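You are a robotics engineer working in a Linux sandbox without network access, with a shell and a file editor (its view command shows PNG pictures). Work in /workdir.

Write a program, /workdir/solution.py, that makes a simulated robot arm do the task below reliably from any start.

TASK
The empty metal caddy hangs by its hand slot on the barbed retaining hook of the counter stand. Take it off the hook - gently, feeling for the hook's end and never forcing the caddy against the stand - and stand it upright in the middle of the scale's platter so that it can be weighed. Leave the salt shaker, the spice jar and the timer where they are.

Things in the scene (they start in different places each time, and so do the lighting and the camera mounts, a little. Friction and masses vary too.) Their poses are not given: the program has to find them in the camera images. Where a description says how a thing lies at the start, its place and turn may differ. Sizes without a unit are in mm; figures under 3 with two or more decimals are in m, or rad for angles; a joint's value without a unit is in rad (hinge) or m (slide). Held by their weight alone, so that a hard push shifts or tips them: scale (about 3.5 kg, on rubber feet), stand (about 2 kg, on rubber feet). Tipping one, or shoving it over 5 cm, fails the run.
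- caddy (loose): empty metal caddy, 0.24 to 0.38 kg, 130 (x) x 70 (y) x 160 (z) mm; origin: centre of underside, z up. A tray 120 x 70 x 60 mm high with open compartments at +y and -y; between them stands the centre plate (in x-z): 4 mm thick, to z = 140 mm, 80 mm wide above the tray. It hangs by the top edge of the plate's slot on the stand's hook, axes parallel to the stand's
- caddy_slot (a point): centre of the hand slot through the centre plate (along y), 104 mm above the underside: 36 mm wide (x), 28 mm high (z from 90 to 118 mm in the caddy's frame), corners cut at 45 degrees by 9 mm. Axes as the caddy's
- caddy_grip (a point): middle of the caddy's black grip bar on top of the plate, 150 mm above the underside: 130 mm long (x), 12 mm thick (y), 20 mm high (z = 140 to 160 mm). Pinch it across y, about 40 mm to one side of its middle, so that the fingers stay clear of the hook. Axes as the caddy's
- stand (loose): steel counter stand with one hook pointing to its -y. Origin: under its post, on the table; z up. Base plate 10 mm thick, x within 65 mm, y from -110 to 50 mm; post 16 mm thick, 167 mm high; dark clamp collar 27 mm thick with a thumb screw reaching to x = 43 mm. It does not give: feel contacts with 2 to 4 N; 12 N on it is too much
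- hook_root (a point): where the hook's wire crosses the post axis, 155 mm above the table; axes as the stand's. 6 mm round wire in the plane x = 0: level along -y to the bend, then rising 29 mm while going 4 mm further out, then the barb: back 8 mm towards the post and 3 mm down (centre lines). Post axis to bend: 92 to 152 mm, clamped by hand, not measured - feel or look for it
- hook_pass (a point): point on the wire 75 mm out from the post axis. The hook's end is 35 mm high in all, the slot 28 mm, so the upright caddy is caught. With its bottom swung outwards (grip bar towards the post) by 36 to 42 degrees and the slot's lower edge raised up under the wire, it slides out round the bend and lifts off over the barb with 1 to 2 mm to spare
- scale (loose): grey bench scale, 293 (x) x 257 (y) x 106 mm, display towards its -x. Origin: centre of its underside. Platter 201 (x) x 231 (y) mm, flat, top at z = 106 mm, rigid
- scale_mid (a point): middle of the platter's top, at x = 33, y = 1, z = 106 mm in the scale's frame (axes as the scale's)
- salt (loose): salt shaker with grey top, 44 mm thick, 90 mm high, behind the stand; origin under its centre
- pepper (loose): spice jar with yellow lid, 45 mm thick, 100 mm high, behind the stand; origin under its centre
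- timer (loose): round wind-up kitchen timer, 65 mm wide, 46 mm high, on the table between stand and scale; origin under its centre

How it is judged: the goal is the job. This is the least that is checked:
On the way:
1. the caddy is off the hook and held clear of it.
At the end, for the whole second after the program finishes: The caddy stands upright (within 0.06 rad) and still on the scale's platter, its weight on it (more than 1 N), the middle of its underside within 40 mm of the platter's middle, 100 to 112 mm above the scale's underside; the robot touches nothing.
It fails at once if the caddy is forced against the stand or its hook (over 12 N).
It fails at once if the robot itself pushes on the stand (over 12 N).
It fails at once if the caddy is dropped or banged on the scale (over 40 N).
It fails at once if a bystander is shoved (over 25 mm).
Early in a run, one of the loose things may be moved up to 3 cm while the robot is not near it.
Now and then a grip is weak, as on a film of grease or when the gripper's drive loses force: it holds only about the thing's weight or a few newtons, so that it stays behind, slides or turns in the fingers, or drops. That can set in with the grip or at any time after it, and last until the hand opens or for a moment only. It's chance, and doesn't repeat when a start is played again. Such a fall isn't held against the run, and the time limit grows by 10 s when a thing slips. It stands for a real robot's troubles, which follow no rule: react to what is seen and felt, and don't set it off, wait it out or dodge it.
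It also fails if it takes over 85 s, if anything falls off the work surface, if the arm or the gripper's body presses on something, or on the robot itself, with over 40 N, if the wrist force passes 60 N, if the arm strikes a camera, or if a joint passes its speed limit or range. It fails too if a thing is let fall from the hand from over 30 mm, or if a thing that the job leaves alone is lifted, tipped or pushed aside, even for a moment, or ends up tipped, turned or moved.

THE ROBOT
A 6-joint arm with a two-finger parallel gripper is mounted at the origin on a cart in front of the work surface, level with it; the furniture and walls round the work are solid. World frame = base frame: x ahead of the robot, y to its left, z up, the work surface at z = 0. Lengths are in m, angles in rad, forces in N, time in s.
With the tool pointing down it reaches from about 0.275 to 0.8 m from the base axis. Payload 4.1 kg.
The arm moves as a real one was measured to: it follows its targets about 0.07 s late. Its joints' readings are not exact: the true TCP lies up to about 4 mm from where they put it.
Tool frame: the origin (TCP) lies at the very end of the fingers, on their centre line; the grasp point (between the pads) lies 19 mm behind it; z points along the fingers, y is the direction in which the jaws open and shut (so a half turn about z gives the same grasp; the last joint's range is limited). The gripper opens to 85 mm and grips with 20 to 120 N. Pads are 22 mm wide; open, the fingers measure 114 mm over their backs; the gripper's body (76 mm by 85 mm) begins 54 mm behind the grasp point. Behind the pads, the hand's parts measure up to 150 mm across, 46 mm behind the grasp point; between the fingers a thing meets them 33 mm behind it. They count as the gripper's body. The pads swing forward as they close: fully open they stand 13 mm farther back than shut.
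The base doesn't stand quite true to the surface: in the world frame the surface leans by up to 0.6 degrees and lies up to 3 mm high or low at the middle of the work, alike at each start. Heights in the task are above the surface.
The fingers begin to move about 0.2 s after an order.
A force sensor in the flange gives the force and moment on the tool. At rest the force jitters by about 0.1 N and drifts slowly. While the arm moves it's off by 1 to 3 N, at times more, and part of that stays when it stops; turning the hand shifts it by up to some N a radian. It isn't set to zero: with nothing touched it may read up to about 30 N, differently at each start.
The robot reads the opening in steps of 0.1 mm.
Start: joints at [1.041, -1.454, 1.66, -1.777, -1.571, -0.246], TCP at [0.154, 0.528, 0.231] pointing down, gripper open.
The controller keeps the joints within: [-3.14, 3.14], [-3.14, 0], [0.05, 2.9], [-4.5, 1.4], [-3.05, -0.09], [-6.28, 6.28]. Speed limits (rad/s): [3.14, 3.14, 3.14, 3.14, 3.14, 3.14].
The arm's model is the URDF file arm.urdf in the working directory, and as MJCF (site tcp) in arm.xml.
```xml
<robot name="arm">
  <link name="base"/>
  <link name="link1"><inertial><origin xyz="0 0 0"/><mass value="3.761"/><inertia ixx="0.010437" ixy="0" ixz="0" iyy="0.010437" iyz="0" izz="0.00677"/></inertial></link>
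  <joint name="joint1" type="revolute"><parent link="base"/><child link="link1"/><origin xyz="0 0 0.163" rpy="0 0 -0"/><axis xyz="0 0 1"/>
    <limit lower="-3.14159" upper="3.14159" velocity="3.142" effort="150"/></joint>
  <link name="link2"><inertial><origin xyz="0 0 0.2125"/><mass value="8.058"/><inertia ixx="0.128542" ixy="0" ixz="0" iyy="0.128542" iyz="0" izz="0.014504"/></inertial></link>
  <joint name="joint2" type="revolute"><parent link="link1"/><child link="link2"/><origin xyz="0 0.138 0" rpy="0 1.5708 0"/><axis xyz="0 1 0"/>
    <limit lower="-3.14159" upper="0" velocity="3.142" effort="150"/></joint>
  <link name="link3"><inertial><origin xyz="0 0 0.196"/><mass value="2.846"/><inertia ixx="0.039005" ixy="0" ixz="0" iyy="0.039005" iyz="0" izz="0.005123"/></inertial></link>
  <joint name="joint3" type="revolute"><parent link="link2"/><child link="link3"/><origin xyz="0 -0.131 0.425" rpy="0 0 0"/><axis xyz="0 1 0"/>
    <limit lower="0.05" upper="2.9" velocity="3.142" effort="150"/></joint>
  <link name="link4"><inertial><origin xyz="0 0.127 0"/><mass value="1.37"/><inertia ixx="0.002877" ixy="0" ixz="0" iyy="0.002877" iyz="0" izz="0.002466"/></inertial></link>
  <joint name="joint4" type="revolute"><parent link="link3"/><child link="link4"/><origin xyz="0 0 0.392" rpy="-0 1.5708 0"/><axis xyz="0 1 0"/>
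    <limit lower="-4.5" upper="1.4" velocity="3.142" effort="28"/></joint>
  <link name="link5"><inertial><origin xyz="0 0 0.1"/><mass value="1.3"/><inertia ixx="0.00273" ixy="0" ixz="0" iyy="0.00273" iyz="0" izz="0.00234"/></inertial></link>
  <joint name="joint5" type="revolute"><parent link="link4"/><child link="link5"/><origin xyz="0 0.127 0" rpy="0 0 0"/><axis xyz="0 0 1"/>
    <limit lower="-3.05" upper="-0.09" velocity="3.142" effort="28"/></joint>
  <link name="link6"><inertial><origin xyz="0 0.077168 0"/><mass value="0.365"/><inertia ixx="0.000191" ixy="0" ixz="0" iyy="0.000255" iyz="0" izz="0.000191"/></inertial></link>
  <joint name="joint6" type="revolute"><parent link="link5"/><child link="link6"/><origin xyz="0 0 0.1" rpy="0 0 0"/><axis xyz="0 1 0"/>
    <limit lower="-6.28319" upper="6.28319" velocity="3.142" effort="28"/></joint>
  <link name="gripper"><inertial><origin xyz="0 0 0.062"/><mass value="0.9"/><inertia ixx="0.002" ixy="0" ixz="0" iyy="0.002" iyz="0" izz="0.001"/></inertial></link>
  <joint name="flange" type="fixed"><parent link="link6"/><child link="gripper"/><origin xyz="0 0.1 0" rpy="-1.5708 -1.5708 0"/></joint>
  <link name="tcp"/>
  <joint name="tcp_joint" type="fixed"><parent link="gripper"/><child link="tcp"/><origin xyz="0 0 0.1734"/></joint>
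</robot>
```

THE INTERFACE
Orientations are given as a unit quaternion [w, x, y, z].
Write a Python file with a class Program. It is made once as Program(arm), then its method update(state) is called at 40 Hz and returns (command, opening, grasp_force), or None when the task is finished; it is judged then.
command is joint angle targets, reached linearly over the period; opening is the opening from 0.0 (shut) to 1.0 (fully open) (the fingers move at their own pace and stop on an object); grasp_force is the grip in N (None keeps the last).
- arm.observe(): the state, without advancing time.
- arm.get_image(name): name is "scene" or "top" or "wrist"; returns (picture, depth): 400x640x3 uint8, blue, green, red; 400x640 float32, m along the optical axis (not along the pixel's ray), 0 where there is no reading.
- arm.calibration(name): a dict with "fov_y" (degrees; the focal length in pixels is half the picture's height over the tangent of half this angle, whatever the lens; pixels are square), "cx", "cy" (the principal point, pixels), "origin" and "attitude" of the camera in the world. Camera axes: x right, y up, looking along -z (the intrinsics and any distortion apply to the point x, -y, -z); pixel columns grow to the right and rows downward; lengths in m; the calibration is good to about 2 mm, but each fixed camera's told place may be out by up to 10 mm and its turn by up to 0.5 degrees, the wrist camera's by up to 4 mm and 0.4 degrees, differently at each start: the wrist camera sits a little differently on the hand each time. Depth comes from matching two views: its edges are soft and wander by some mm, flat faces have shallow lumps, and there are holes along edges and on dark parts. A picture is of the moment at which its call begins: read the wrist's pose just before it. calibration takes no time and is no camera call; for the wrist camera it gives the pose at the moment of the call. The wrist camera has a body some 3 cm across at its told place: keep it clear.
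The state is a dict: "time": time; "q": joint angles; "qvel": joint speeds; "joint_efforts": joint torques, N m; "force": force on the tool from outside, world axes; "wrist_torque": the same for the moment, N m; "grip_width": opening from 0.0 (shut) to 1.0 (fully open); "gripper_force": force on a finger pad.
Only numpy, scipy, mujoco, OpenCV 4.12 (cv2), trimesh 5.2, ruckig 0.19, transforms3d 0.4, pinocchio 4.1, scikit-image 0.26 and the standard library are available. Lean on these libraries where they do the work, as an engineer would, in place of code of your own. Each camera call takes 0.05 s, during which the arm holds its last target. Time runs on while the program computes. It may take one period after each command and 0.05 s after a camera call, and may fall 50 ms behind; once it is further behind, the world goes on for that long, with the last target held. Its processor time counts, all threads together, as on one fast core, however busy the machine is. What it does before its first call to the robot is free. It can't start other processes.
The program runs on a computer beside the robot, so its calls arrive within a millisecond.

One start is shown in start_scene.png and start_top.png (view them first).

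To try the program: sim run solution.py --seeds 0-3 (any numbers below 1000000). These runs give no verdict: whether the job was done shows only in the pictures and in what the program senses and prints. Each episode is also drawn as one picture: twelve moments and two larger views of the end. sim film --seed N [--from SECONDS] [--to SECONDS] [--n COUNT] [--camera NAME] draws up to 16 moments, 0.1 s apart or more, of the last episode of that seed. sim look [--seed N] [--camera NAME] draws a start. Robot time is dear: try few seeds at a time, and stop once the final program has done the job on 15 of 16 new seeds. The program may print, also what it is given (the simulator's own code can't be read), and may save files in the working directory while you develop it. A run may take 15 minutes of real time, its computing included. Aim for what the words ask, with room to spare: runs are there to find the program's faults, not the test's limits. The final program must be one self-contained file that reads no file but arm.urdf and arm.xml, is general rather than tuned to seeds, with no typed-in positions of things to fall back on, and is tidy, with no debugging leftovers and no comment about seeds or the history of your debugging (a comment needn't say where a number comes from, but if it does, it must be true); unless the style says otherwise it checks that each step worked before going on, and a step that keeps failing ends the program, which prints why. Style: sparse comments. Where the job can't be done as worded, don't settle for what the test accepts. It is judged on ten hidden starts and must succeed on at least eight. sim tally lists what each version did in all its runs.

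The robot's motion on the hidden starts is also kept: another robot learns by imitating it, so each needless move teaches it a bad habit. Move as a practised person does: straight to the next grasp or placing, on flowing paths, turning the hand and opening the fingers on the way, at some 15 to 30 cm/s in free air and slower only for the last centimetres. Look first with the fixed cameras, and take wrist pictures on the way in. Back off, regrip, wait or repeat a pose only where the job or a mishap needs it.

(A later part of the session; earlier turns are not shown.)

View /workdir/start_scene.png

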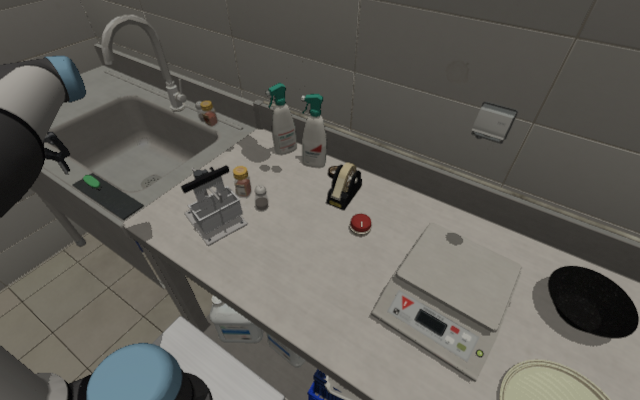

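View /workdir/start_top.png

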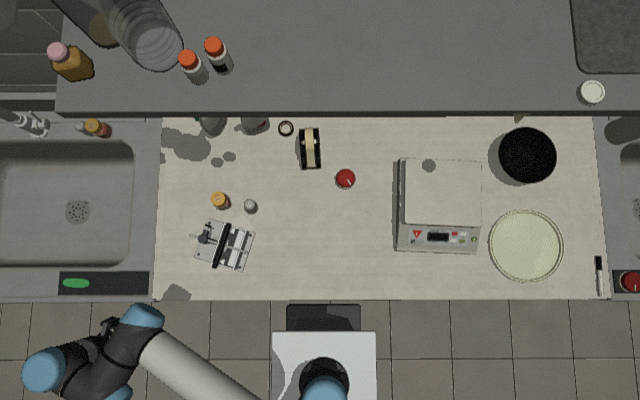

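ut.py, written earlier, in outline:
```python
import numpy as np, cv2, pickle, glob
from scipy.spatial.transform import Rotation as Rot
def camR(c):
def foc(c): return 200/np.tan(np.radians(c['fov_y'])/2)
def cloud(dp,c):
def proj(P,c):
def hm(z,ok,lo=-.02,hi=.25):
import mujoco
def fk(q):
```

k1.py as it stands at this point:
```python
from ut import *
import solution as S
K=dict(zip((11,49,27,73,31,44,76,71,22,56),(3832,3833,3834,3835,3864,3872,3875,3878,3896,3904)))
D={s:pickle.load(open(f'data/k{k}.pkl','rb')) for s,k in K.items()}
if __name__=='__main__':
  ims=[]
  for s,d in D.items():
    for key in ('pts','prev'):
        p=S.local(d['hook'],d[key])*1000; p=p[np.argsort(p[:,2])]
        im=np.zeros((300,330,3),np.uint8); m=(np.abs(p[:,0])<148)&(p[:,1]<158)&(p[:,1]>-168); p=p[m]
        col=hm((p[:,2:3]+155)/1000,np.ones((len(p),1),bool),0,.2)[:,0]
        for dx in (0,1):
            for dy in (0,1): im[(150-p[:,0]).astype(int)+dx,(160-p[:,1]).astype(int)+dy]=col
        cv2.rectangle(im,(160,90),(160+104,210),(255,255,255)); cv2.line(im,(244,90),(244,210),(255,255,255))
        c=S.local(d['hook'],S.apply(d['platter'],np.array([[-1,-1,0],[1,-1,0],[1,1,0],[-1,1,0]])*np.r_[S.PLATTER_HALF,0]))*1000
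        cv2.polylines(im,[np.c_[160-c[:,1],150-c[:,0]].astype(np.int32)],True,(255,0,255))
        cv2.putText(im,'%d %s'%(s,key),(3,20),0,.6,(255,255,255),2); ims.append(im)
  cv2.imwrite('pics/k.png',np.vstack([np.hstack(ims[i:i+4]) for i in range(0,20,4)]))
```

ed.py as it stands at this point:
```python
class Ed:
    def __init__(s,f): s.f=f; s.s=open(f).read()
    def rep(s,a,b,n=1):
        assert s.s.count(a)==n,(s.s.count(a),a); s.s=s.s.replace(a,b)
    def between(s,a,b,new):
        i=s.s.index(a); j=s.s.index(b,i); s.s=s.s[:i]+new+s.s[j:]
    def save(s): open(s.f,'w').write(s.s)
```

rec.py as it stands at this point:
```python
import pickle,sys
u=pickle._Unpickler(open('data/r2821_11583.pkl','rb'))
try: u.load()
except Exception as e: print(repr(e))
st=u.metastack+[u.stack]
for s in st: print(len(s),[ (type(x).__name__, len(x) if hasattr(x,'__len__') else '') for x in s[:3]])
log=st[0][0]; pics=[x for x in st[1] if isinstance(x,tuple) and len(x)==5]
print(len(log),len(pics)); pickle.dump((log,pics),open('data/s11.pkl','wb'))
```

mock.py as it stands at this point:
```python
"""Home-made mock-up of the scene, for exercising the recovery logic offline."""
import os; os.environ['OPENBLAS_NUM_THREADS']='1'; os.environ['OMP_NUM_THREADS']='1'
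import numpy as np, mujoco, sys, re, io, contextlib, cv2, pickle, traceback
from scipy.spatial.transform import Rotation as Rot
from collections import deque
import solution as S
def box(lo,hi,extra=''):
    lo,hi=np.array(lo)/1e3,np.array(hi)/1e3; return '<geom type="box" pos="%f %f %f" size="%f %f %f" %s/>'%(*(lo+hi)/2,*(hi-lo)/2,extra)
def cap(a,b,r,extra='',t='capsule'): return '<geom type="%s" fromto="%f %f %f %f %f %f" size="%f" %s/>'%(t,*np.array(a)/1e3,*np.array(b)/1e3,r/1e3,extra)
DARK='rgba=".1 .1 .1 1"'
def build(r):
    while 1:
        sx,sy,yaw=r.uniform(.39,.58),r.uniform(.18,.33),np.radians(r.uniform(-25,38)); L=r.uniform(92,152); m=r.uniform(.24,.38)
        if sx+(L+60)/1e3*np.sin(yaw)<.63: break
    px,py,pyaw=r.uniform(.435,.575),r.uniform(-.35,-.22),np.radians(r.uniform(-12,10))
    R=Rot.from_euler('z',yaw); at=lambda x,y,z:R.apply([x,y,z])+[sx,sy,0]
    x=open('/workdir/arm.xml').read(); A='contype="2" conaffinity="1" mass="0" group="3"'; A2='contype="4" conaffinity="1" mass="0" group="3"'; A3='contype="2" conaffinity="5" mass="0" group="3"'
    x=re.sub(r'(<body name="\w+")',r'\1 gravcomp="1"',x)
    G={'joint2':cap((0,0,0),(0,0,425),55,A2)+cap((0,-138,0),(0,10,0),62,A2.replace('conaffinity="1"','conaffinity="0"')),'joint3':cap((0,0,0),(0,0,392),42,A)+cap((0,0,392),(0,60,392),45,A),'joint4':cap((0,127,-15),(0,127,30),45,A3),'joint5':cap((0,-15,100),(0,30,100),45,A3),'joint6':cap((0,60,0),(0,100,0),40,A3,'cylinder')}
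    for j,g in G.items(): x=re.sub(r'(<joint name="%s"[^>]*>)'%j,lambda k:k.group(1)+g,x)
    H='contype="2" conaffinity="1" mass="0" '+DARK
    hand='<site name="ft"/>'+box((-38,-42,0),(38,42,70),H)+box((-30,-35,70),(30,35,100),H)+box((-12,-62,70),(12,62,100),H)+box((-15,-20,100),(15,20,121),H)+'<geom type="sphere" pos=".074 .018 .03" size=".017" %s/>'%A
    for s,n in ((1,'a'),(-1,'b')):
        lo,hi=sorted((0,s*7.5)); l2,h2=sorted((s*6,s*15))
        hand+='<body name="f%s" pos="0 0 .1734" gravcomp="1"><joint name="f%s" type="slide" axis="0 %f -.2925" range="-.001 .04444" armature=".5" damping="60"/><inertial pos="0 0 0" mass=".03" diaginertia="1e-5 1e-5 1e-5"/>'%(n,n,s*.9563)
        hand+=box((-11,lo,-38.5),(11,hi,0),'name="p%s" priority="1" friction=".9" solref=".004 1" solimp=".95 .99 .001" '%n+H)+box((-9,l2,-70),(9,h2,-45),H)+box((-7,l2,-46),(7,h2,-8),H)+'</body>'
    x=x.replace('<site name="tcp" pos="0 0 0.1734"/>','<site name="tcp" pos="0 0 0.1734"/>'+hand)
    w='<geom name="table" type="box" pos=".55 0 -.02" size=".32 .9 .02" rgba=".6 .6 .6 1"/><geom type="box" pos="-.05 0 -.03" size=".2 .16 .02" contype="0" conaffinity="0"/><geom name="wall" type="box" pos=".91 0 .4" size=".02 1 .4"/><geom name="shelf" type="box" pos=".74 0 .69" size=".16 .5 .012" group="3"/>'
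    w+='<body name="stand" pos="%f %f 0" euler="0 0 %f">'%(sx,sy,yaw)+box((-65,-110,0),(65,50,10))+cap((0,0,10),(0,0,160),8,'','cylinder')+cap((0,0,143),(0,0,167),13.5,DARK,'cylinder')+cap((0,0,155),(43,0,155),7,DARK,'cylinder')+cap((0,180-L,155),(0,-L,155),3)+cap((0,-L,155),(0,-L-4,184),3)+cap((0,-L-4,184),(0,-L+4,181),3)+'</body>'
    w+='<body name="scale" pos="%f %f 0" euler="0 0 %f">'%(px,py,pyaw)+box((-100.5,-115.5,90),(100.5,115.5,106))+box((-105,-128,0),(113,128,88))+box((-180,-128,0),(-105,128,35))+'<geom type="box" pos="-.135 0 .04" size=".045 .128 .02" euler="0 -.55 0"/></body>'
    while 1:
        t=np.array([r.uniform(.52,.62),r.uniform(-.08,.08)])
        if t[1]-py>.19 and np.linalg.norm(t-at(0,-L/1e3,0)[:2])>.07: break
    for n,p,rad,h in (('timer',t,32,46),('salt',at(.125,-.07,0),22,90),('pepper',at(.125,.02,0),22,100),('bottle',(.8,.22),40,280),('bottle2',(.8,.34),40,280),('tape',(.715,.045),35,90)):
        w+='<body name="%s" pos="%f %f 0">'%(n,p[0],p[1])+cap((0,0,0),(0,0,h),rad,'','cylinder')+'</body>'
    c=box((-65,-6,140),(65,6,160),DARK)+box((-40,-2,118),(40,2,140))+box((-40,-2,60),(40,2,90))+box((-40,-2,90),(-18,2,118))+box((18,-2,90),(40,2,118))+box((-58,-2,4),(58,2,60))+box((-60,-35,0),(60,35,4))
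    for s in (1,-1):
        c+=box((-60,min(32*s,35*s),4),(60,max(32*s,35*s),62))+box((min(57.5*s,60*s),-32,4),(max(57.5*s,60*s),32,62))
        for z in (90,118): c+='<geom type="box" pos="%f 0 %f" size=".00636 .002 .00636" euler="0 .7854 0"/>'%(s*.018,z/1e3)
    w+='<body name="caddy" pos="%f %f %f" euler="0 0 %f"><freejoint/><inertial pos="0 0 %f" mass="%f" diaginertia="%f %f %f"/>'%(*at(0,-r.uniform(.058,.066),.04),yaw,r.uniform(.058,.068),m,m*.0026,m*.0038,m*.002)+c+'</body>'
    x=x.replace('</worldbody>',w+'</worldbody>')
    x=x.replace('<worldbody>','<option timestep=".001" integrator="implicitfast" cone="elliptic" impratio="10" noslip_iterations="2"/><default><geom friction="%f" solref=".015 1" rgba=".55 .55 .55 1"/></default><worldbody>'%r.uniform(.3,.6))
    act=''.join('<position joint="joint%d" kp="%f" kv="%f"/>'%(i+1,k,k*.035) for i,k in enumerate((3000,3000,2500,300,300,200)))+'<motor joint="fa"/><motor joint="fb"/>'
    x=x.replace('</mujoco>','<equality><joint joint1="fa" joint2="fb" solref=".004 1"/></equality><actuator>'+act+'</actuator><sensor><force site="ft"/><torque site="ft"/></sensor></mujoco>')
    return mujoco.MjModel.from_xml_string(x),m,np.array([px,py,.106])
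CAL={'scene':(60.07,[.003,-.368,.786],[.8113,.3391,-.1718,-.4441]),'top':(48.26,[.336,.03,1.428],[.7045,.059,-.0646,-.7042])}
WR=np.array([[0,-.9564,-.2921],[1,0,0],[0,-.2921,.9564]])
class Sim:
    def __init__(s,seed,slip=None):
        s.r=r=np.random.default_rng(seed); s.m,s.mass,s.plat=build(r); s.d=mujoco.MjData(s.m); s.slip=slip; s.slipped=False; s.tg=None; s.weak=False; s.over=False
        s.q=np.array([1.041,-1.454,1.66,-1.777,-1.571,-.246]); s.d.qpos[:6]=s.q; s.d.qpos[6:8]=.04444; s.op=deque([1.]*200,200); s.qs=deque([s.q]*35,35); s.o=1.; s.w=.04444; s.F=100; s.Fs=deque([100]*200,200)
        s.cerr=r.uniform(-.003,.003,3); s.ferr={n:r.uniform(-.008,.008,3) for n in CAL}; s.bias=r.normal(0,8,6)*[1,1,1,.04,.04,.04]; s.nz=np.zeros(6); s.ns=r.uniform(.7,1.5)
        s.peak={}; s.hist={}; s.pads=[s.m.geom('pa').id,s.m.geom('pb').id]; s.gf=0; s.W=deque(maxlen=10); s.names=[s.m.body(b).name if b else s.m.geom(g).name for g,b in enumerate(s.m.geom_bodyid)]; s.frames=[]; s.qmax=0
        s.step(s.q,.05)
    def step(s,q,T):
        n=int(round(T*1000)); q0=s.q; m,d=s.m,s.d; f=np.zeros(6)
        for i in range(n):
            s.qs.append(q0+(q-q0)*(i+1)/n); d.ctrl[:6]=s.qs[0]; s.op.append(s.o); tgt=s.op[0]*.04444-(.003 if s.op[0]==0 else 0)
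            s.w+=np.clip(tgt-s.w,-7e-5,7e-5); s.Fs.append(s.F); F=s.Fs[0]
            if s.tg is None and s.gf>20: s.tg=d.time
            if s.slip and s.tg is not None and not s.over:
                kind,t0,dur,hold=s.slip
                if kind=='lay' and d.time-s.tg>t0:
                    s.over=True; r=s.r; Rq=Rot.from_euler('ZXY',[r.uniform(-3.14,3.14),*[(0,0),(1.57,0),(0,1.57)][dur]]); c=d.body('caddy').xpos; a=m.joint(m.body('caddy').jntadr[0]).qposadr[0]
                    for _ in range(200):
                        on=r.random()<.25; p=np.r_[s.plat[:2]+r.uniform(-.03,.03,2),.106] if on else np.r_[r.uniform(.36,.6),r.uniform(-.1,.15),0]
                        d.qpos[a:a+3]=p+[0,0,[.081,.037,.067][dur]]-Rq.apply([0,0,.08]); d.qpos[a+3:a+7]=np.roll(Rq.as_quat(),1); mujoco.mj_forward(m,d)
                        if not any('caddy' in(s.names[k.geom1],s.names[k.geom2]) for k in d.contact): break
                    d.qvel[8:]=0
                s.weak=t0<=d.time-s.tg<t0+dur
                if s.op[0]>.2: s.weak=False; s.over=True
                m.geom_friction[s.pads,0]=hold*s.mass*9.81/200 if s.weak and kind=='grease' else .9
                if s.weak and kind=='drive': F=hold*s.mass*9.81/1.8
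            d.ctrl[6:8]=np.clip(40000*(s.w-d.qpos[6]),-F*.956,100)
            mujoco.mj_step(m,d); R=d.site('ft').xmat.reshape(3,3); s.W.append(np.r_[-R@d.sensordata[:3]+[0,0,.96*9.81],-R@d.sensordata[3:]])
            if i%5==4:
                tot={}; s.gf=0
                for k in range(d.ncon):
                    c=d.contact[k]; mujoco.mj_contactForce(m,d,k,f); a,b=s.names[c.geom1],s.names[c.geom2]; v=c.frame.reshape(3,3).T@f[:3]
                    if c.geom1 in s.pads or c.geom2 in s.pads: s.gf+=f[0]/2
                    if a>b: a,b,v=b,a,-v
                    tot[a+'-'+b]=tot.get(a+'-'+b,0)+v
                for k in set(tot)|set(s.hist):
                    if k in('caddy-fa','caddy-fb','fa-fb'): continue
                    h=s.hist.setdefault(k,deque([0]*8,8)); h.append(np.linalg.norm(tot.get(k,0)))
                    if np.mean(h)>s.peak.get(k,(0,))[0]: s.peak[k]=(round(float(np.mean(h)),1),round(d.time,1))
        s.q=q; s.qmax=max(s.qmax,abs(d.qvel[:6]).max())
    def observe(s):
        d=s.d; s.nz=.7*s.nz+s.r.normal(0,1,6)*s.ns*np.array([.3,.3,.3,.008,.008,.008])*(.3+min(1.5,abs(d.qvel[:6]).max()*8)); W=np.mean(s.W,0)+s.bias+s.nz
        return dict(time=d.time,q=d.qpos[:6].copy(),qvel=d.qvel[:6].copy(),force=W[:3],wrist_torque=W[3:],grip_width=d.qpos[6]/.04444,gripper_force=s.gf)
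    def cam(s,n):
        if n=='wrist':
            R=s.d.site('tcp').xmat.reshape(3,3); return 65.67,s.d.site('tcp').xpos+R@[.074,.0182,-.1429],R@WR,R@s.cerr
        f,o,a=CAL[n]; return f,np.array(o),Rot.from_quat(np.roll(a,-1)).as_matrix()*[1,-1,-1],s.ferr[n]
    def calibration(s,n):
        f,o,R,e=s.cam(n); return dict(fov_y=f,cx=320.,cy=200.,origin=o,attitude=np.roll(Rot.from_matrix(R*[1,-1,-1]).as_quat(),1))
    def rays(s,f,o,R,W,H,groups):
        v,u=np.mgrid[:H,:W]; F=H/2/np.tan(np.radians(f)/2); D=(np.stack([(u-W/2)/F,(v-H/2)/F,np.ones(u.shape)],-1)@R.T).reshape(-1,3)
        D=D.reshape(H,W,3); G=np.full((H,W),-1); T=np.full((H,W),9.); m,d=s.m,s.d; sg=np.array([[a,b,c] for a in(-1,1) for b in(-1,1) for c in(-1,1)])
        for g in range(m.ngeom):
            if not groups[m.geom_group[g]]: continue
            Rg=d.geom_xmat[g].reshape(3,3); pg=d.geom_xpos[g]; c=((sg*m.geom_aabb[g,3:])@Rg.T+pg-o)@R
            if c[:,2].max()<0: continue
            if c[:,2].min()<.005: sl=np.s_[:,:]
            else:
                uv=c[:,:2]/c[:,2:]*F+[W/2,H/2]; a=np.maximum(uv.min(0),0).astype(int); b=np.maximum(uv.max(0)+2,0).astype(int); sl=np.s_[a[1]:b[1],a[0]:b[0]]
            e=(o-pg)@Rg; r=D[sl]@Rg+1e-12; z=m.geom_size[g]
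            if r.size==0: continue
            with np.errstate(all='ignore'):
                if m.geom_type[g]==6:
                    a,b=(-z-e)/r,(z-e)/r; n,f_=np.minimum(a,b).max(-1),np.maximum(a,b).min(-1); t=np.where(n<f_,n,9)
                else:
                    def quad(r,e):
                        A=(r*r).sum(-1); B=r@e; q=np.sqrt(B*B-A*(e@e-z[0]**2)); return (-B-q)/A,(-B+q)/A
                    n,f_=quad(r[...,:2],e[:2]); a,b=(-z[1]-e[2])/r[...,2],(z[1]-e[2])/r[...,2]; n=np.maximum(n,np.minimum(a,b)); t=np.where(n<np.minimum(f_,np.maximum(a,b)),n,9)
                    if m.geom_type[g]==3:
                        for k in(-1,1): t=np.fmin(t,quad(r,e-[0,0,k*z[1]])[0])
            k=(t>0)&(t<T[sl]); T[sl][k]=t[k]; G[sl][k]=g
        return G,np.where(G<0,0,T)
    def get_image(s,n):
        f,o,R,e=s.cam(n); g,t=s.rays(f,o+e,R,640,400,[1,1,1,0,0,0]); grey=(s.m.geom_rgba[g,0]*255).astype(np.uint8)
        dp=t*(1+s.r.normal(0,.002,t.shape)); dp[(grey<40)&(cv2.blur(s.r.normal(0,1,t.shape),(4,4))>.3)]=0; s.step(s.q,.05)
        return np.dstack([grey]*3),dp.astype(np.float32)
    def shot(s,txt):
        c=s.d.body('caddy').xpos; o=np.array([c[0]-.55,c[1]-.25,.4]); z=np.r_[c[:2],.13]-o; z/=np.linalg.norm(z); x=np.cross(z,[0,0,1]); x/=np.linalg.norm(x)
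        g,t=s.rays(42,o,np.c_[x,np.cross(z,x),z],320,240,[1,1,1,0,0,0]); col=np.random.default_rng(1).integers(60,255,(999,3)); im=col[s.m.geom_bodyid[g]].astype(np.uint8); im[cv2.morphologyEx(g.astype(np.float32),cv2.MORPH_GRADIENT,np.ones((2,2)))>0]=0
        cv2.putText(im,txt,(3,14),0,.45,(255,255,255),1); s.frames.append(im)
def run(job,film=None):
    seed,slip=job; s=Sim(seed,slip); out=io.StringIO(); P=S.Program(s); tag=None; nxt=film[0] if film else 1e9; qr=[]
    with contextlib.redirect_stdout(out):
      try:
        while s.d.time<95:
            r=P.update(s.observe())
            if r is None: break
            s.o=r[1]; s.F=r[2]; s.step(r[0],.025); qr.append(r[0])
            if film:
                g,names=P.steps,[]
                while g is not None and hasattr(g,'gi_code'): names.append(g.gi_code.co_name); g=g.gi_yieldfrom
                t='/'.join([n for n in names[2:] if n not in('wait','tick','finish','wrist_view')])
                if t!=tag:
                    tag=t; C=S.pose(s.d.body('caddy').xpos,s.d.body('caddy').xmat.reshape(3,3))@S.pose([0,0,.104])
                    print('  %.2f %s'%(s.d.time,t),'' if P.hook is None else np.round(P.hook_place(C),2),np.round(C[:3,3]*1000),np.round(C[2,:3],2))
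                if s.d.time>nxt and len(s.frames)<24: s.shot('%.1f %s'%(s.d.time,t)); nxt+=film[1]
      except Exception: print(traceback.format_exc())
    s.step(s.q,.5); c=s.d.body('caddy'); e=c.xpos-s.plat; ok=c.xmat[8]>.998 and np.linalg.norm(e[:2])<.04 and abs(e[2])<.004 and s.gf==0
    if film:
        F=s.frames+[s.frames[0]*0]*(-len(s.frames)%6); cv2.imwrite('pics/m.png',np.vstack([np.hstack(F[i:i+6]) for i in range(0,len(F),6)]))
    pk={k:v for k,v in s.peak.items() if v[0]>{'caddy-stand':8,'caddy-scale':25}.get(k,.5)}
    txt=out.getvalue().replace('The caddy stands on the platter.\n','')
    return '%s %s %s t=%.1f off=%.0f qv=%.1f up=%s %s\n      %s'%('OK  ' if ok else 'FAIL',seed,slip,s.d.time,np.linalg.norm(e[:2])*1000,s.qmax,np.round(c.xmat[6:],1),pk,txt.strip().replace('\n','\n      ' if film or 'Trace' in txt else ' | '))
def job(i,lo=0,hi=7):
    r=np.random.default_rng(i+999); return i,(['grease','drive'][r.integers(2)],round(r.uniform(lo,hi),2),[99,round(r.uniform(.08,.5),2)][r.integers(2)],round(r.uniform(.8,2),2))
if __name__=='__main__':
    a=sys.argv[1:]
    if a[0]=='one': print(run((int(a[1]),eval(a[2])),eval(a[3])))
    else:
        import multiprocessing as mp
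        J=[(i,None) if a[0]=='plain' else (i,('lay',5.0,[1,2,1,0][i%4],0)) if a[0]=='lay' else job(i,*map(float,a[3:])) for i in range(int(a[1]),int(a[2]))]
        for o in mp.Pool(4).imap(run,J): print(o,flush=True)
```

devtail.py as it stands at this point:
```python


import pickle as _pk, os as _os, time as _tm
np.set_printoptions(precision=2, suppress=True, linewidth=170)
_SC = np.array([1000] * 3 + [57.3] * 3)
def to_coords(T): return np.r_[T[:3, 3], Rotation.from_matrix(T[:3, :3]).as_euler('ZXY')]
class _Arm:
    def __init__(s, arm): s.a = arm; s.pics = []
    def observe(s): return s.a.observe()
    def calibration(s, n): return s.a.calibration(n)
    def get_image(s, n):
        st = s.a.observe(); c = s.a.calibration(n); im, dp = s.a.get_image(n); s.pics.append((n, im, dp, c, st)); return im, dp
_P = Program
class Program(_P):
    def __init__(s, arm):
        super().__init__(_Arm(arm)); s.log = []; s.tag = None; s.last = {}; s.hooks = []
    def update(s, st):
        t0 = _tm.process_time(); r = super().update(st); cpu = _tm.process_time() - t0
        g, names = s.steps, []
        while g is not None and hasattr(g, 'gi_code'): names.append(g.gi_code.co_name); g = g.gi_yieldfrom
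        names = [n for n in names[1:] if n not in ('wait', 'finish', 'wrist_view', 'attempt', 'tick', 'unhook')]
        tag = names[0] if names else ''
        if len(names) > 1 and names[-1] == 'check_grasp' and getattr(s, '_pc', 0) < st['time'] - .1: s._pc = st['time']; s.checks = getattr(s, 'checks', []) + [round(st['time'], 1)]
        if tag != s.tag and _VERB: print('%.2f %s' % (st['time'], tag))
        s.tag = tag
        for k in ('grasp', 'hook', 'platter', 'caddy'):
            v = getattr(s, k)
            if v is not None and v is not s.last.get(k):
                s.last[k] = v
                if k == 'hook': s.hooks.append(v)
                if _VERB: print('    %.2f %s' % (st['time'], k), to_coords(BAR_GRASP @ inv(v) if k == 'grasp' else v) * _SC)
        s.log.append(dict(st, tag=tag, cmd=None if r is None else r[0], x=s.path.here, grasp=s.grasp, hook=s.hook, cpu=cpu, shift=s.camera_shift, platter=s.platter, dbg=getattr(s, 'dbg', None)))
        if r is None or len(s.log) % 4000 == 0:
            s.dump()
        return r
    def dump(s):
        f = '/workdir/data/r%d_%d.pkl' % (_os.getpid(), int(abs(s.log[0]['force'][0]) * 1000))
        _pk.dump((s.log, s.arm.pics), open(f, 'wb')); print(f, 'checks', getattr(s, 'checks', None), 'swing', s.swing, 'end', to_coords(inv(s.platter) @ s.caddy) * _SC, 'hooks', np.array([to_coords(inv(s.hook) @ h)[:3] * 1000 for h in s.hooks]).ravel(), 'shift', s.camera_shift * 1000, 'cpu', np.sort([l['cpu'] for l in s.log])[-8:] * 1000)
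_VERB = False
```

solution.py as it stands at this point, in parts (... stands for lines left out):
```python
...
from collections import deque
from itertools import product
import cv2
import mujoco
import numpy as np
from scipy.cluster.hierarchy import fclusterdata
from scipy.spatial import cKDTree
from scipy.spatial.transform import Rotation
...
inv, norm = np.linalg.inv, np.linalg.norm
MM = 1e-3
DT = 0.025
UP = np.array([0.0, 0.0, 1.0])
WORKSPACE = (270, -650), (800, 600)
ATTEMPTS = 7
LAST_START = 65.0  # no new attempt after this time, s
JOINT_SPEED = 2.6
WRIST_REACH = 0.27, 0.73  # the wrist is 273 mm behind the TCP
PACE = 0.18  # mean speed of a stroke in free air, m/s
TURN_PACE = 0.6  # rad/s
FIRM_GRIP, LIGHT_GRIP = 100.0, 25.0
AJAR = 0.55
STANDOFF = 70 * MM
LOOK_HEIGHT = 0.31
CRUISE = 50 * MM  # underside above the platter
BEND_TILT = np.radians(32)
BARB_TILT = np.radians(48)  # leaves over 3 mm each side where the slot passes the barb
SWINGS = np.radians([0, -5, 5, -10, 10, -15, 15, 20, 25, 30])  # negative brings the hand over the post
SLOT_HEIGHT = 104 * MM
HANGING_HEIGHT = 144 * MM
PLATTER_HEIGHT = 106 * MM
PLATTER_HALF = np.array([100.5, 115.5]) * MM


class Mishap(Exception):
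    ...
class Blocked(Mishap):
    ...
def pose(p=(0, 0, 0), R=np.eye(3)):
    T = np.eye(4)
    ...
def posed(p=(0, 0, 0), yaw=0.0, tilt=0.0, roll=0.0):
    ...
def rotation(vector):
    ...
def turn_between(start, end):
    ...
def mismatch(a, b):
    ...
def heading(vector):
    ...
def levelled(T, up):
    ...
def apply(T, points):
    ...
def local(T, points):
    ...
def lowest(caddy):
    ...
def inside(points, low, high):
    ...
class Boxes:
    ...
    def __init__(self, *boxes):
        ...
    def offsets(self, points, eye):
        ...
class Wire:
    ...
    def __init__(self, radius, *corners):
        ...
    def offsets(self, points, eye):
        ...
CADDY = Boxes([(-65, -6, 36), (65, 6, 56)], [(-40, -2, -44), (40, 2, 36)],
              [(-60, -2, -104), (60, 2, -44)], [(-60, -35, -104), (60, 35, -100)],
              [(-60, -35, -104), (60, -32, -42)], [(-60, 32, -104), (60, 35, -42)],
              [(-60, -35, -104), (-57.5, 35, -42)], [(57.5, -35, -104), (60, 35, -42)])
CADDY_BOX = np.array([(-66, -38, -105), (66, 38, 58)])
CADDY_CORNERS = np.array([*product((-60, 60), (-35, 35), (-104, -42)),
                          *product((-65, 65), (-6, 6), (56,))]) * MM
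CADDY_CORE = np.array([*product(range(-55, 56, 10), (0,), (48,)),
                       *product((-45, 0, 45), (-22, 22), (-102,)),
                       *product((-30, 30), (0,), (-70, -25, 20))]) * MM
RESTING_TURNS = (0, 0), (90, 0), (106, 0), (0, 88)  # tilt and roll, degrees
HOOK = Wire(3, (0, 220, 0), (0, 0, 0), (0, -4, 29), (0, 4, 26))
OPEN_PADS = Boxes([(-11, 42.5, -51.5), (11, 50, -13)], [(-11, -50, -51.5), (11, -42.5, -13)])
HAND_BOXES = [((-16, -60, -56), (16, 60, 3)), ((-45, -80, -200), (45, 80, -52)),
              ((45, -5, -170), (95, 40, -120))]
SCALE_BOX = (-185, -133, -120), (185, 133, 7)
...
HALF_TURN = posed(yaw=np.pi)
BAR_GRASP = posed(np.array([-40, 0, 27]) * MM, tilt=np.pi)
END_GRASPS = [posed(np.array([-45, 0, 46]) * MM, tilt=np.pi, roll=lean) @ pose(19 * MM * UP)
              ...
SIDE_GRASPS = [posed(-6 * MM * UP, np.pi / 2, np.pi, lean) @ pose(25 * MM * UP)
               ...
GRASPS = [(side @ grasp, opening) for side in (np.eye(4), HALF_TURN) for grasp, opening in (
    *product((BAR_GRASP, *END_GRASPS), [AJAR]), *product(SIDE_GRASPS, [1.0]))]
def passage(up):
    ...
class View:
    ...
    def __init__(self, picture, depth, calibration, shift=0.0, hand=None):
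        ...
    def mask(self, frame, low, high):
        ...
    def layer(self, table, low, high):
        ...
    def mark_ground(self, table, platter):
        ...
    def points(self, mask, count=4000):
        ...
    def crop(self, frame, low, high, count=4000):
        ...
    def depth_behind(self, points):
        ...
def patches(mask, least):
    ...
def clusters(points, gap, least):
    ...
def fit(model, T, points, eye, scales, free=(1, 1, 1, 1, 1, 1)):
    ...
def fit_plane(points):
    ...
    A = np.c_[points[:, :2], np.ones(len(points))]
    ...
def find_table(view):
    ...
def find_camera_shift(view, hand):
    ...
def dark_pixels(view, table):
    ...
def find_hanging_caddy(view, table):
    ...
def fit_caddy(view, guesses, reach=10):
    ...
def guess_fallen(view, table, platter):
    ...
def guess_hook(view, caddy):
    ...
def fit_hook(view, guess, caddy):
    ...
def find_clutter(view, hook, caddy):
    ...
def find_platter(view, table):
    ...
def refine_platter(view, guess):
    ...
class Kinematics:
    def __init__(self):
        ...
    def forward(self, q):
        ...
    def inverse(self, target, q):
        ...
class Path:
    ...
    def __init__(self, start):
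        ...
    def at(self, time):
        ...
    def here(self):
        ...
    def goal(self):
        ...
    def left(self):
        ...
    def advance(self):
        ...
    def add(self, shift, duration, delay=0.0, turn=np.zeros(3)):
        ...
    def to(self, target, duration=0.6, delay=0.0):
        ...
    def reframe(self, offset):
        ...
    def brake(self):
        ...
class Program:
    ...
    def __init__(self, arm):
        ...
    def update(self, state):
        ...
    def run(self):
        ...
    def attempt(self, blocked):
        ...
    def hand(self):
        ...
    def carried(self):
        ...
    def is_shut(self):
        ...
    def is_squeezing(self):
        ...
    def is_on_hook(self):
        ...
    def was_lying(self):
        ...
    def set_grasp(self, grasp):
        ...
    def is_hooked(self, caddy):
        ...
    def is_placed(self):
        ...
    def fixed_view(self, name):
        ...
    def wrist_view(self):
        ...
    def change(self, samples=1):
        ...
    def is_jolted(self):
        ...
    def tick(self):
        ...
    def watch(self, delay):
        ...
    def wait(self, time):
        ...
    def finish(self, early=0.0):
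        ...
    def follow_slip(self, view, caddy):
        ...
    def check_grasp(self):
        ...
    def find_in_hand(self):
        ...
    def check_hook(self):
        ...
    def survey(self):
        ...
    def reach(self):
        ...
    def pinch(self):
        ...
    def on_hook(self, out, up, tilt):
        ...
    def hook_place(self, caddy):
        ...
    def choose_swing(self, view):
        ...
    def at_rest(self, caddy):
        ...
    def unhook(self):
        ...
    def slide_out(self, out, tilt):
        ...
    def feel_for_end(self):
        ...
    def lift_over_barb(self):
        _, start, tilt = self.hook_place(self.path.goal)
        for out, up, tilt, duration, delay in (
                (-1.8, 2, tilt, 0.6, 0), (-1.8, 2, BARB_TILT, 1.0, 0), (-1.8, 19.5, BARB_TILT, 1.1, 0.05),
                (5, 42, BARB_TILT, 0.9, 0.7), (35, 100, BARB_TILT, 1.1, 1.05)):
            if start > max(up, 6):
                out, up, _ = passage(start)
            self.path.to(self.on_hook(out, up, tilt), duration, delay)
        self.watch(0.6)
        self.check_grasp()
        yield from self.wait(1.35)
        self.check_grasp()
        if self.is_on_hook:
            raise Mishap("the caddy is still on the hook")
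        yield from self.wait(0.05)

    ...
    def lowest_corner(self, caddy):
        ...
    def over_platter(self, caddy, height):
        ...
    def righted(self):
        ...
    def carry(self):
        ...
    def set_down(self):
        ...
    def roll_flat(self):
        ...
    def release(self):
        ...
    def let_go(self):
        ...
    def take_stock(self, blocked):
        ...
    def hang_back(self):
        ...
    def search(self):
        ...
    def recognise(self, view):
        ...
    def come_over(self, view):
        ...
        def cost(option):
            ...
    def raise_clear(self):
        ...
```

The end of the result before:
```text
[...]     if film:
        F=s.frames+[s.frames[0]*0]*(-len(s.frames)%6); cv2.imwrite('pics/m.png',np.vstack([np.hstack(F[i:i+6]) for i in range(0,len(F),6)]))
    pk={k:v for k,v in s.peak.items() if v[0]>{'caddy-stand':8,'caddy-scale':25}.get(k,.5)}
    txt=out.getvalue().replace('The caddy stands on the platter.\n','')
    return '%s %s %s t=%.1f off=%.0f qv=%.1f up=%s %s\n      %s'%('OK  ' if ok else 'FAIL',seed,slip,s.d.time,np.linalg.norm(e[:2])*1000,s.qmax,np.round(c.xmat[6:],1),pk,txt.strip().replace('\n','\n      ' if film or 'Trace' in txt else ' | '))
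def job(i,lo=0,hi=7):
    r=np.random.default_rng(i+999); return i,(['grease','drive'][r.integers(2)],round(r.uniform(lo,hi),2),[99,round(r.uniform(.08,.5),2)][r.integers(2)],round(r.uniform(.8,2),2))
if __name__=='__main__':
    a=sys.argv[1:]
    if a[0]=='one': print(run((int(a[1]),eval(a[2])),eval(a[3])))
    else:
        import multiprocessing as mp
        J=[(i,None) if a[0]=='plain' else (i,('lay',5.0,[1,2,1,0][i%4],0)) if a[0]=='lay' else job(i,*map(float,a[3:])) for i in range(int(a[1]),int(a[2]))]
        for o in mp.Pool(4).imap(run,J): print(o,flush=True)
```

```bash
cd /workdir && cat > k3.py <<'E'
from ut import *
import solution as S, time, glob
from k1 import D
class V:  # stand-in for a view
    pass
def show(P,things):
    sweep=[(-12,2,.7*S.BEND_TILT),(5,2,S.BEND_TILT),*map(S.passage,(5,8,13,20,42))]; r=[]
    for P.swing in np.sort(S.SWINGS):
        p=np.hstack([S.local(P.on_hook(*pl),things).T for pl in sweep]); g=np.maximum(S.CADDY_CORNERS[0,:,None]-p,p-S.CADDY_CORNERS[7,:,None]).max(0)
        r.append(np.partition(np.r_[g,np.ones(5)],4)[4]*1000)
    return ' '.join('%5.0f'%x for x in r)
P=S.Program(None); print(' '*30,' '.join('%5.0f'%x for x in np.degrees(np.sort(S.SWINGS))))
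for s,d in D.items():
    P.hook=d['hook']; p=d['pts']; p=p[S.inside(S.local(P.hook,p),(-130,-150,-120),(130,-10,-15))&~S.inside(S.local(d['caddy'],p),S.CADDY_BOX[0]-8,S.CADDY_BOX[1]+8)]
    print('%-30s'%s,show(P,p[::len(p)//1500+1]))
for f in ['data/s11.pkl']+glob.glob('data/r*.pkl')+glob.glob('old/r*.pkl'):
    log,pics=pickle.load(open(f,'rb')); t0=[l['time'] for l in log if l['gripper_force']>50][0]
    for n,im,dp,c,st in pics:
        if n=='wrist' and t0-1.2<st['time']<t0+(1.9 if 's11' in f else .8):
            l=min(log,key=lambda l:abs(l['time']-st['time']-.13)); h=S.pose(*fk(st['q'])); v=S.View(im,dp,c,h[:3,:3]@l.get('shift',np.zeros(3)),h)
            if l.get('hook') is None: continue
            P.hook=l['hook']; cad=S.fit_caddy(v,[h@np.linalg.inv(l['grasp']),P.hook@S.pose([0,.03,-.011]),P.hook@S.pose([0,.06,-.011]),P.hook@S.pose([0,.085,-.011])],24)
            if cad is None: continue
            t=time.process_time(); th=S.find_clutter(v,P.hook,cad); r=show(P,th); print('%-30s'%(f+' %.1f'%st['time']),r,len(th),'%.0f ms'%((time.process_time()-t)*1e3))
E
python3 k3.py
python3 - <<'E'
from ed import Ed
e=Ed('mock.py')
e.rep("    x=open('/workdir/arm.xml')","""    if os.environ.get('TIGHT'):
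        b=at(0,-L/1e3,0); px=b[0]+r.uniform(-.04,.06); dist=r.uniform(.096,.12); py=b[1]-(dist+.1155+(px-b[0])*-np.sin(pyaw))/np.cos(pyaw); print('[%.0f mm %.0f deg]'%(dist*1e3,np.degrees(pyaw-yaw)),end=' ',file=sys.stderr) if 0 else None; build.info='%.0f mm %.0f deg'%(dist*1e3,np.degrees(pyaw-yaw))
    x=open('/workdir/arm.xml')""")
e.rep("        if t[1]-py>.19 and","        if os.environ.get('TIGHT'): t=np.array([.72,-.1]); break\n        if t[1]-py>.19 and")
e.rep("    txt=out.getvalue()","    pk['sw']=round(np.degrees(P.swing)); pk['i']=getattr(build,'info','')\n    txt=out.getvalue()")
e.rep("{'caddy-stand':8,'caddy-scale':25}","{'caddy-stand':5,'caddy-scale':9}")
e.save()
E
python3 mock.py plain 0 8 | cut -c1-300 | paste - -;  TIGHT=1 python3 mock.py plain 0 24 | cut -c1-300 | paste - -
```

```text
                                 -15   -10    -5     0     5    10    15    20    25    30
11                                16    14    14    15    15    16    17    21    25    27
49                               -13   -12   -11   -10    -8    -7    -9   -10   -12   -13
27                                48    41    40    40    42    45    50    54    57    57
73                                44    46    46    43    38    35    34    33    32    32
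31                                 6     4     4     2    -0    -2    -1     2     2     4
44                                17    20    23    25    27    29    31    31    30    28
76                                37    32    29    28    25    22    22    21    21    25
71                                25    24    22    19    16    16    16    15    18    22
22                                16    13    13    12    11     8     6     8     9     9
56                                27    24    22    20    17    17    20    22    25    28
data/s11.pkl 3.0                  16    15    15    15    15    17    18    22    25    27 1069 13 ms
data/s11.pkl 4.0                   1    -0    -1    -2    -1     0     1     3     6     8 1409 15 ms
data/s11.pkl 4.5                   1     0    -1    -0    -0     0     1     3     5     8 1301 13 ms
data/s11.pkl 5.6                   0    -0    -1     1     4     1     1     2     5     7 1100 10 ms
data/r2548_597.pkl 3.1            33    35    31    27    24    23    20    18    17    19 755 8 ms
data/r2548_597.pkl 4.1            33    35    30    26    24    22    20    18    20    23 824 9 ms
data/r2548_597.pkl 4.5            33    35    30    26    24    22    20    18    20    23 808 10 ms
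data/r2522_7045.pkl 2.7         1000  1000  1000  1000  1000  1000  1000  1000  1000  1000 0 6 ms
data/r2522_7045.pkl 3.6         1000  1000  1000  1000  1000  1000  1000  1000  1000  1000 0 6 ms
data/r2522_7045.pkl 4.2         1000  1000  1000  1000  1000  1000  1000  1000  1000  1000 0 6 ms
data/r2522_7045.pkl 4.4         1000  1000  1000  1000  1000  1000  1000  1000  1000  1000 0 6 ms
data/r2296_7045.pkl 2.7         1000  1000  1000  1000  1000  1000  1000  1000  1000  1000 0 6 ms
data/r2296_7045.pkl 3.6         1000  1000  1000  1000  1000  1000  1000  1000  1000  1000 0 6 ms
data/r2296_7045.pkl 4.2         1000  1000  1000  1000  1000  1000  1000  1000  1000  1000 0 6 ms
data/r2296_7045.pkl 4.4         1000  1000  1000  1000  1000  1000  1000  1000  1000  1000 0 6 ms
data/r2025_5199.pkl 2.7         1000  1000  1000  1000  1000  1000  1000  1000  1000  1000 0 6 ms
data/r2025_5199.pkl 3.6         1000  1000  1000  1000  1000  1000  1000  1000  1000  1000 0 6 ms
data/r2025_5199.pkl 4.1         1000  1000  1000  1000  1000  1000  1000  1000  1000  1000 0 6 ms
data/r2872_4171.pkl 2.7         1000  1000  1000  1000  1000  1000  1000  1000  1000  1000 0 6 ms
data/r2872_4171.pkl 3.6         1000  1000  1000  1000  1000  1000  1000  1000  1000  1000 0 6 ms
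data/r2872_4171.pkl 4.2         1000  1000  1000  1000  1000  1000  1000  1000  1000  1000 0 6 ms
data/r2850_6616.pkl 2.9           68    66    61    57    50    44    41    41    41    44 143 7 ms
data/r2850_6616.pkl 3.8         1000  1000  1000  1000  1000  1000  1000  1000  1000  1000 0 6 ms
data/r2850_6616.pkl 4.3         1000  1000  1000  1000  1000  1000  1000  1000  1000  1000 0 6 ms
data/r2850_6616.pkl 4.5         1000  1000  1000  1000  1000  1000  1000  1000  1000  1000 0 6 ms
data/r2020_3126.pkl 2.5         1000  1000  1000  1000  1000  1000  1000  1000  1000  1000 0 6 ms
data/r2020_3126.pkl 3.4         1000  1000  1000  1000  1000  1000  1000  1000  1000  1000 0 6 ms
data/r2020_3126.pkl 3.9         1000  1000  1000  1000  1000  1000  1000  1000  1000  1000 0 6 ms
data/r2023_7597.pkl 3.2            1     1     0    -2    -4    -6    -6    -4    -2    -0 1155 14 ms
data/r2023_7597.pkl 4.1            1     0    -1    -2    -4    -6    -7    -4    -2    -1 1372 15 ms
data/r2023_7597.pkl 4.6            1     1    -0    -1    -3    -5    -6    -4    -2    -1 1330 15 ms
data/r2024_17847.pkl 3.0          99    90    79    72    79    84    89    94    97   101 4 6 ms
data/r2024_17847.pkl 3.9        1000  1000  1000  1000  1000  1000  1000  1000  1000  1000 0 6 ms
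data/r2024_17847.pkl 4.3        1000  1000  1000  1000  1000  1000  1000  1000  1000  1000 0 6 ms
old/r1536_17847.pkl 2.9         1000  1000  1000  1000  1000  1000  1000  1000  1000  1000 0 6 ms
old/r1536_17847.pkl 3.8         1000  1000  1000  1000  1000  1000  1000  1000  1000  1000 0 6 ms
old/r1581_434.pkl 2.8             38    35    33    30    28    31    28    32    36    39 1354 12 ms
old/r1581_434.pkl 3.7             39    35    34    31    27    32    36    39    42    43 791 9 ms
old/r1594_7597.pkl 3.1             1     1     0    -2    -4    -5    -6    -4    -2    -1 1210 13 ms
old/r1594_7597.pkl 4.0             1     0    -1    -2    -4    -5    -7    -4    -1     0 1397 12 ms
old/r1538_597.pkl 3.0             33    35    31    27    24    22    21    17    16    19 1458 13 ms
old/r1538_597.pkl 3.9             34    32    28    25    24    21    19    19    22    24 827 9 ms
old/r1455_2031.pkl 2.4          1000  1000  1000  1000  1000  1000  1000  1000  1000  1000 0 4 ms
old/r1455_2031.pkl 3.3          1000  1000  1000  1000  1000  1000  1000  1000  1000  1000 0 5 ms
old/r1453_7922.pkl 2.8            51    47    44    44    46    48    50    52    54    56 633 9 ms
old/r1453_7922.pkl 3.7            52    47    44    44    45    48    50    52    54    55 517 7 ms
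old/r1540_7045.pkl 2.6          1000  1000  1000  1000  1000  1000  1000  1000  1000  1000 0 6 ms
old/r1540_7045.pkl 3.5          1000  1000  1000  1000  1000  1000  1000  1000  1000  1000 0 6 ms
old/r1570_7429.pkl 2.7          1000  1000  1000  1000  1000  1000  1000  1000  1000  1000 0 6 ms
old/r1570_7429.pkl 3.6          1000  1000  1000  1000  1000  1000  1000  1000  1000  1000 0 5 ms
old/r1578_4175.pkl 2.7            54    58    60    62    64    65    67    67    68    67 161 7 ms
old/r1578_4175.pkl 3.6            55    57    59    61    63    65    66    66    67    67 247 8 ms
old/r1539_3126.pkl 2.4          1000  1000  1000  1000  1000  1000  1000  1000  1000  1000 0 6 ms
old/r1539_3126.pkl 3.3          1000  1000  1000  1000  1000  1000  1000  1000  1000  1000 0 6 ms
OK   0 None t=12.4 off=2 qv=1.4 up=[0. 0. 1.] {'sw': 0, 'i': ''}	      
OK   1 None t=12.4 off=2 qv=1.5 up=[0. 0. 1.] {'sw': 0, 'i': ''}	      
OK   2 None t=12.7 off=3 qv=1.2 up=[-0.  0.  1.] {'sw': 0, 'i': ''}	      
OK   3 None t=12.3 off=3 qv=1.4 up=[0. 0. 1.] {'sw': 0, 'i': ''}	      
OK   4 None t=12.5 off=1 qv=1.4 up=[-0.  0.  1.] {'sw': 0, 'i': ''}	      
OK   5 None t=13.0 off=2 qv=1.1 up=[0. 0. 1.] {'sw': 0, 'i': ''}	      
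OK   6 None t=12.3 off=2 qv=1.4 up=[-0.  0.  1.] {'sw': 0, 'i': ''}	      
OK   7 None t=13.1 off=2 qv=1.2 up=[0. 0. 1.] {'sw': 0, 'i': ''}	      
OK   0 None t=11.9 off=1 qv=1.6 up=[0. 0. 1.] {'caddy-stand': (5.1, 3.9), 'sw': 20, 'i': '118 mm 26 deg'}	      
FAIL 1 None t=50.3 off=162 qv=0.7 up=[-0.  -0.5  0.9] {'caddy-scale': (9.6, 40.2), 'sw': 15, 'i': '97 mm 13 deg'}	      5.6 s: something is in the way | 10.8 s: something is in the way | 20.3 s: the caddy touched before the hook's end | 25.4 s: something is in the way | 34.9 s: something is in the way | 40.1 s: something is in the way | 49.6 s: something is in the way | Giving up: something is in the way.
OK   2 None t=12.0 off=2 qv=1.5 up=[0. 0. 1.] {'sw': 30, 'i': '112 mm -37 deg'}	      
FAIL 3 None t=50.6 off=196 qv=1.0 up=[ 0.  -0.5  0.9] {'caddy-scale': (10.4, 50.0), 'sw': 30, 'i': '99 mm -34 deg'}	      5.6 s: something is in the way | 10.8 s: the caddy touched before the hook's end | 20.4 s: the caddy touched before the hook's end | 25.6 s: the caddy touched before the hook's end | 35.2 s: the caddy touched before the hook's end | 40.4 s: the caddy touched before the hook's end | 49.9 s: the
OK   4 None t=11.7 off=0 qv=1.8 up=[-0.  0.  1.] {'sw': 5, 'i': '120 mm 11 deg'}	      
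OK   5 None t=12.0 off=1 qv=1.4 up=[-0.  0.  1.] {'sw': -10, 'i': '120 mm -18 deg'}	      
FAIL 6 None t=50.7 off=167 qv=0.7 up=[-0.  -0.5  0.9] {'caddy-stand': (5.4, 18.6), 'sw': -5, 'i': '99 mm -3 deg'}	      5.9 s: the caddy touched before the hook's end | 11.1 s: the caddy touched before the hook's end | 20.6 s: the caddy touched before the hook's end | 25.8 s: the caddy touched before the hook's end | 35.3 s: the caddy touched before the hook's end | 40.5 s: the caddy touched before the hook's e
OK   7 None t=11.8 off=1 qv=1.3 up=[0. 0. 1.] {'sw': -15, 'i': '107 mm -18 deg'}	      
OK   8 None t=11.4 off=1 qv=1.7 up=[-0.  0.  1.] {'sw': 0, 'i': '107 mm 1 deg'}	      
OK   9 None t=12.1 off=1 qv=1.3 up=[0. 0. 1.] {'sw': -5, 'i': '106 mm -5 deg'}	      
OK   10 None t=11.6 off=0 qv=1.5 up=[-0.  0.  1.] {'sw': -15, 'i': '116 mm -27 deg'}	      
OK   11 None t=11.7 off=2 qv=1.7 up=[0. 0. 1.] {'sw': -15, 'i': '111 mm -22 deg'}	      
OK   12 None t=11.6 off=1 qv=1.7 up=[0. 0. 1.] {'sw': 0, 'i': '117 mm 4 deg'}	      
OK   13 None t=11.9 off=3 qv=1.2 up=[-0.  0.  1.] {'sw': -15, 'i': '120 mm -38 deg'}	      
OK   14 None t=12.2 off=1 qv=1.2 up=[0. 0. 1.] {'sw': -15, 'i': '110 mm -16 deg'}	      
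OK   15 None t=11.8 off=0 qv=1.5 up=[-0.  0.  1.] {'sw': 0, 'i': '119 mm -1 deg'}	      
OK   16 None t=11.8 off=1 qv=1.8 up=[-0.  0.  1.] {'sw': 20, 'i': '115 mm 26 deg'}	      
FAIL 17 None t=50.9 off=161 qv=0.7 up=[-0.  -0.5  0.9] {'sw': -10, 'i': '96 mm -9 deg'}	      6.2 s: the caddy touched before the hook's end | 11.3 s: the caddy touched before the hook's end | 20.8 s: the caddy touched before the hook's end | 26.0 s: the caddy touched before the hook's end | 35.5 s: the caddy touched before the hook's end | 40.7 s: the caddy touched before the hook's e
FAIL 18 None t=50.5 off=160 qv=0.7 up=[-0.  -0.5  0.9] {'caddy-stand': (5.4, 18.3), 'sw': 10, 'i': '99 mm 8 deg'}	      5.6 s: the caddy touched before the hook's end | 10.8 s: the caddy touched before the hook's end | 20.3 s: the caddy touched before the hook's end | 25.5 s: the caddy touched before the hook's end | 35.0 s: the caddy touched before the hook's end | 40.2 s: the caddy touched before the hook's e
OK   19 None t=11.6 off=2 qv=1.6 up=[0. 0. 1.] {'sw': 0, 'i': '118 mm 8 deg'}	      
OK   20 None t=11.8 off=1 qv=1.8 up=[0. 0. 1.] {'sw': 25, 'i': '107 mm 27 deg'}	      
OK   21 None t=12.0 off=2 qv=1.3 up=[-0.  0.  1.] {'sw': -15, 'i': '112 mm -29 deg'}	      
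OK   22 None t=11.9 off=2 qv=1.9 up=[-0.  0.  1.] {'sw': 25, 'i': '109 mm 26 deg'}	      
OK   23 None t=11.7 off=1 qv=1.5 up=[-0.  0.  1.] {'sw': 10, 'i': '107 mm 10 deg'}
```

```bash
cd /workdir && python3 - <<'E'
from ed import Ed
e=Ed('solution.py')
e.rep("SWINGS = np.radians([0, -5, 5, -10, 10, -15, 15, 20, 25, 30])  # negative brings the hand over the post","SWINGS = np.radians(sorted(range(-30, 31, 5), key=abs))")
e.rep('''        _, start, tilt = self.hook_place(self.path.goal)
        for out, up, tilt, duration, delay in (
                (-1.8, 2, tilt, 0.6, 0), (-1.8, 2, BARB_TILT, 1.0, 0), (-1.8, 19.5, BARB_TILT, 1.1, 0.05),
                (5, 42, BARB_TILT, 0.9, 0.7), (35, 100, BARB_TILT, 1.1, 1.05)):
            if start > max(up, 6):
                out, up, _ = passage(start)
            self.path.to(self.on_hook(out, up, tilt), duration, delay)
''','''        """Back off the wire, tilt on and rise, all in one movement."""
        _, start, tilt = self.hook_place(self.path.goal)
        self.path.to(self.on_hook(passage(start)[0], start, tilt), 0.6)
        for out, up, duration, delay in (
                (-2, 0, 1.0, 0), (-1.8, 19.5, 1.1, 0.05), (5, 42, 0.9, 0.7), (35, 100, 1.1, 1.05)):
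            if start > up:
                out, up, _ = passage(start)
            self.path.to(self.on_hook(out, up, BARB_TILT), duration, delay)
''')
e.save()
e=Ed('devtail.py')
e.rep("s.pics.append((n, im, dp, c, st))","len(s.pics) < 32 and s.pics.append((n, im, dp, c, st))")
e.save()
E
python3 k3.py | grep -e '^  ' -e '^31' -e '^49' -e 7597 -e s11; rm data/r2296* data/r2025* ; cat solution.py devtail.py > dev.py; sim run dev.py --seeds 11,9,31 | cut -c1-330
```

```text
                                 -30   -25   -20   -15   -10    -5     0     5    10    15    20    25    30
49                               -13   -13   -14   -13   -12   -11   -10    -8    -7    -9   -10   -12   -13
31                                 8     7     6     6     4     4     2    -0    -2    -1     2     2     4
data/s11.pkl 3.0                  23    20    17    16    15    15    15    15    17    18    22    25    27 1069 12 ms
data/s11.pkl 4.0                   6     4     2     1    -0    -1    -2    -1     0     1     3     6     8 1409 14 ms
data/s11.pkl 4.5                   5     3     2     1     0    -1    -0    -0     0     1     3     5     8 1301 13 ms
data/s11.pkl 5.6                   5     3     2     0    -0    -1     1     4     1     1     2     5     7 1100 12 ms
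data/r2023_7597.pkl 3.2            3     2     1     1     1     0    -2    -4    -6    -6    -4    -2    -0 1155 12 ms
data/r2023_7597.pkl 4.1            2     1     0     1     0    -1    -2    -4    -6    -7    -4    -2    -1 1372 13 ms
data/r2023_7597.pkl 4.6            4     1     1     1     1    -0    -1    -3    -5    -6    -4    -2    -1 1330 13 ms
old/r1594_7597.pkl 3.1             3     1     1     1     1     0    -2    -4    -5    -6    -4    -2    -1 1210 14 ms
old/r1594_7597.pkl 4.0             3     2     1     1     0    -1    -2    -4    -5    -7    -4    -1     0 1397 14 ms
seed 11: ran (13.02 s)
  peaks (forces smoothed over 0.04 s; joint_speed as a share of its limit): {'wrist_N': 5.54, 'joint_speed': 0.52}
  printed:
    The caddy stands on the platter.
    /workdir/data/r4165_11583.pkl checks None swing 0.5235987755982988 end [  0.25  -0.18 104.32  -1.48  -0.55  -0.17] hooks [ 0.46  0.72  0.38  0.96  0.82  0.48  0.    1.78  0.   -0.    0.    0.  ] shift [ 4.13 -1.89 -1.84] cpu [26.19 26.42 30.08 30.51 30.93 31.08 34.4  46.56]
seed 9: ran (13.5 s)
  peaks (forces smoothed over 0.04 s; joint_speed as a share of its limit): {'wrist_N': 4.61, 'joint_speed': 0.38}
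  printed:
    The caddy stands on the platter.
    /workdir/data/r4167_7597.pkl checks None swing -0.5235987755982988 end [  -0.17   -0.67  104.22 -179.83   -0.5    -0.13] hooks [ 0.21  0.93 -0.21  0.57  0.7  -0.01  0.    0.54  0.    0.    0.    0.  ] shift [ 0.87 -2.5   0.81] cpu [25.52 26.69 27.3  27.44 28.4  34.22 38.05 68.81]
seed 31: ran (13.8 s)
  peaks (forces smoothed over 0.04 s; joint_speed as a share of its limit): {'wrist_N': 4.72, 'joint_speed': 0.38}
  printed:
    The caddy stands on the platter.
    /workdir/data/r4168_15869.pkl checks None swing -0.5235987755982988 end [ -0.31   0.01 103.78 -21.66  -0.47  -0.16] hooks [ 0.32  0.19  0.53 -0.06  0.49  0.44  0.    0.9   0.    0.    0.    0.  ] shift [-1.48 -3.69  0.  ] cpu [27.27 28.02 29.66 29.81 30.19 30.34 36.39 82.26]
seed 9 drawn, picture: /workdir/pics/film_48_9.png
seed 11 drawn, picture: /workdir/pics/film_48_11.png
seed 31 drawn, picture: /workdir/pics/film_48_31.png
3 run
```

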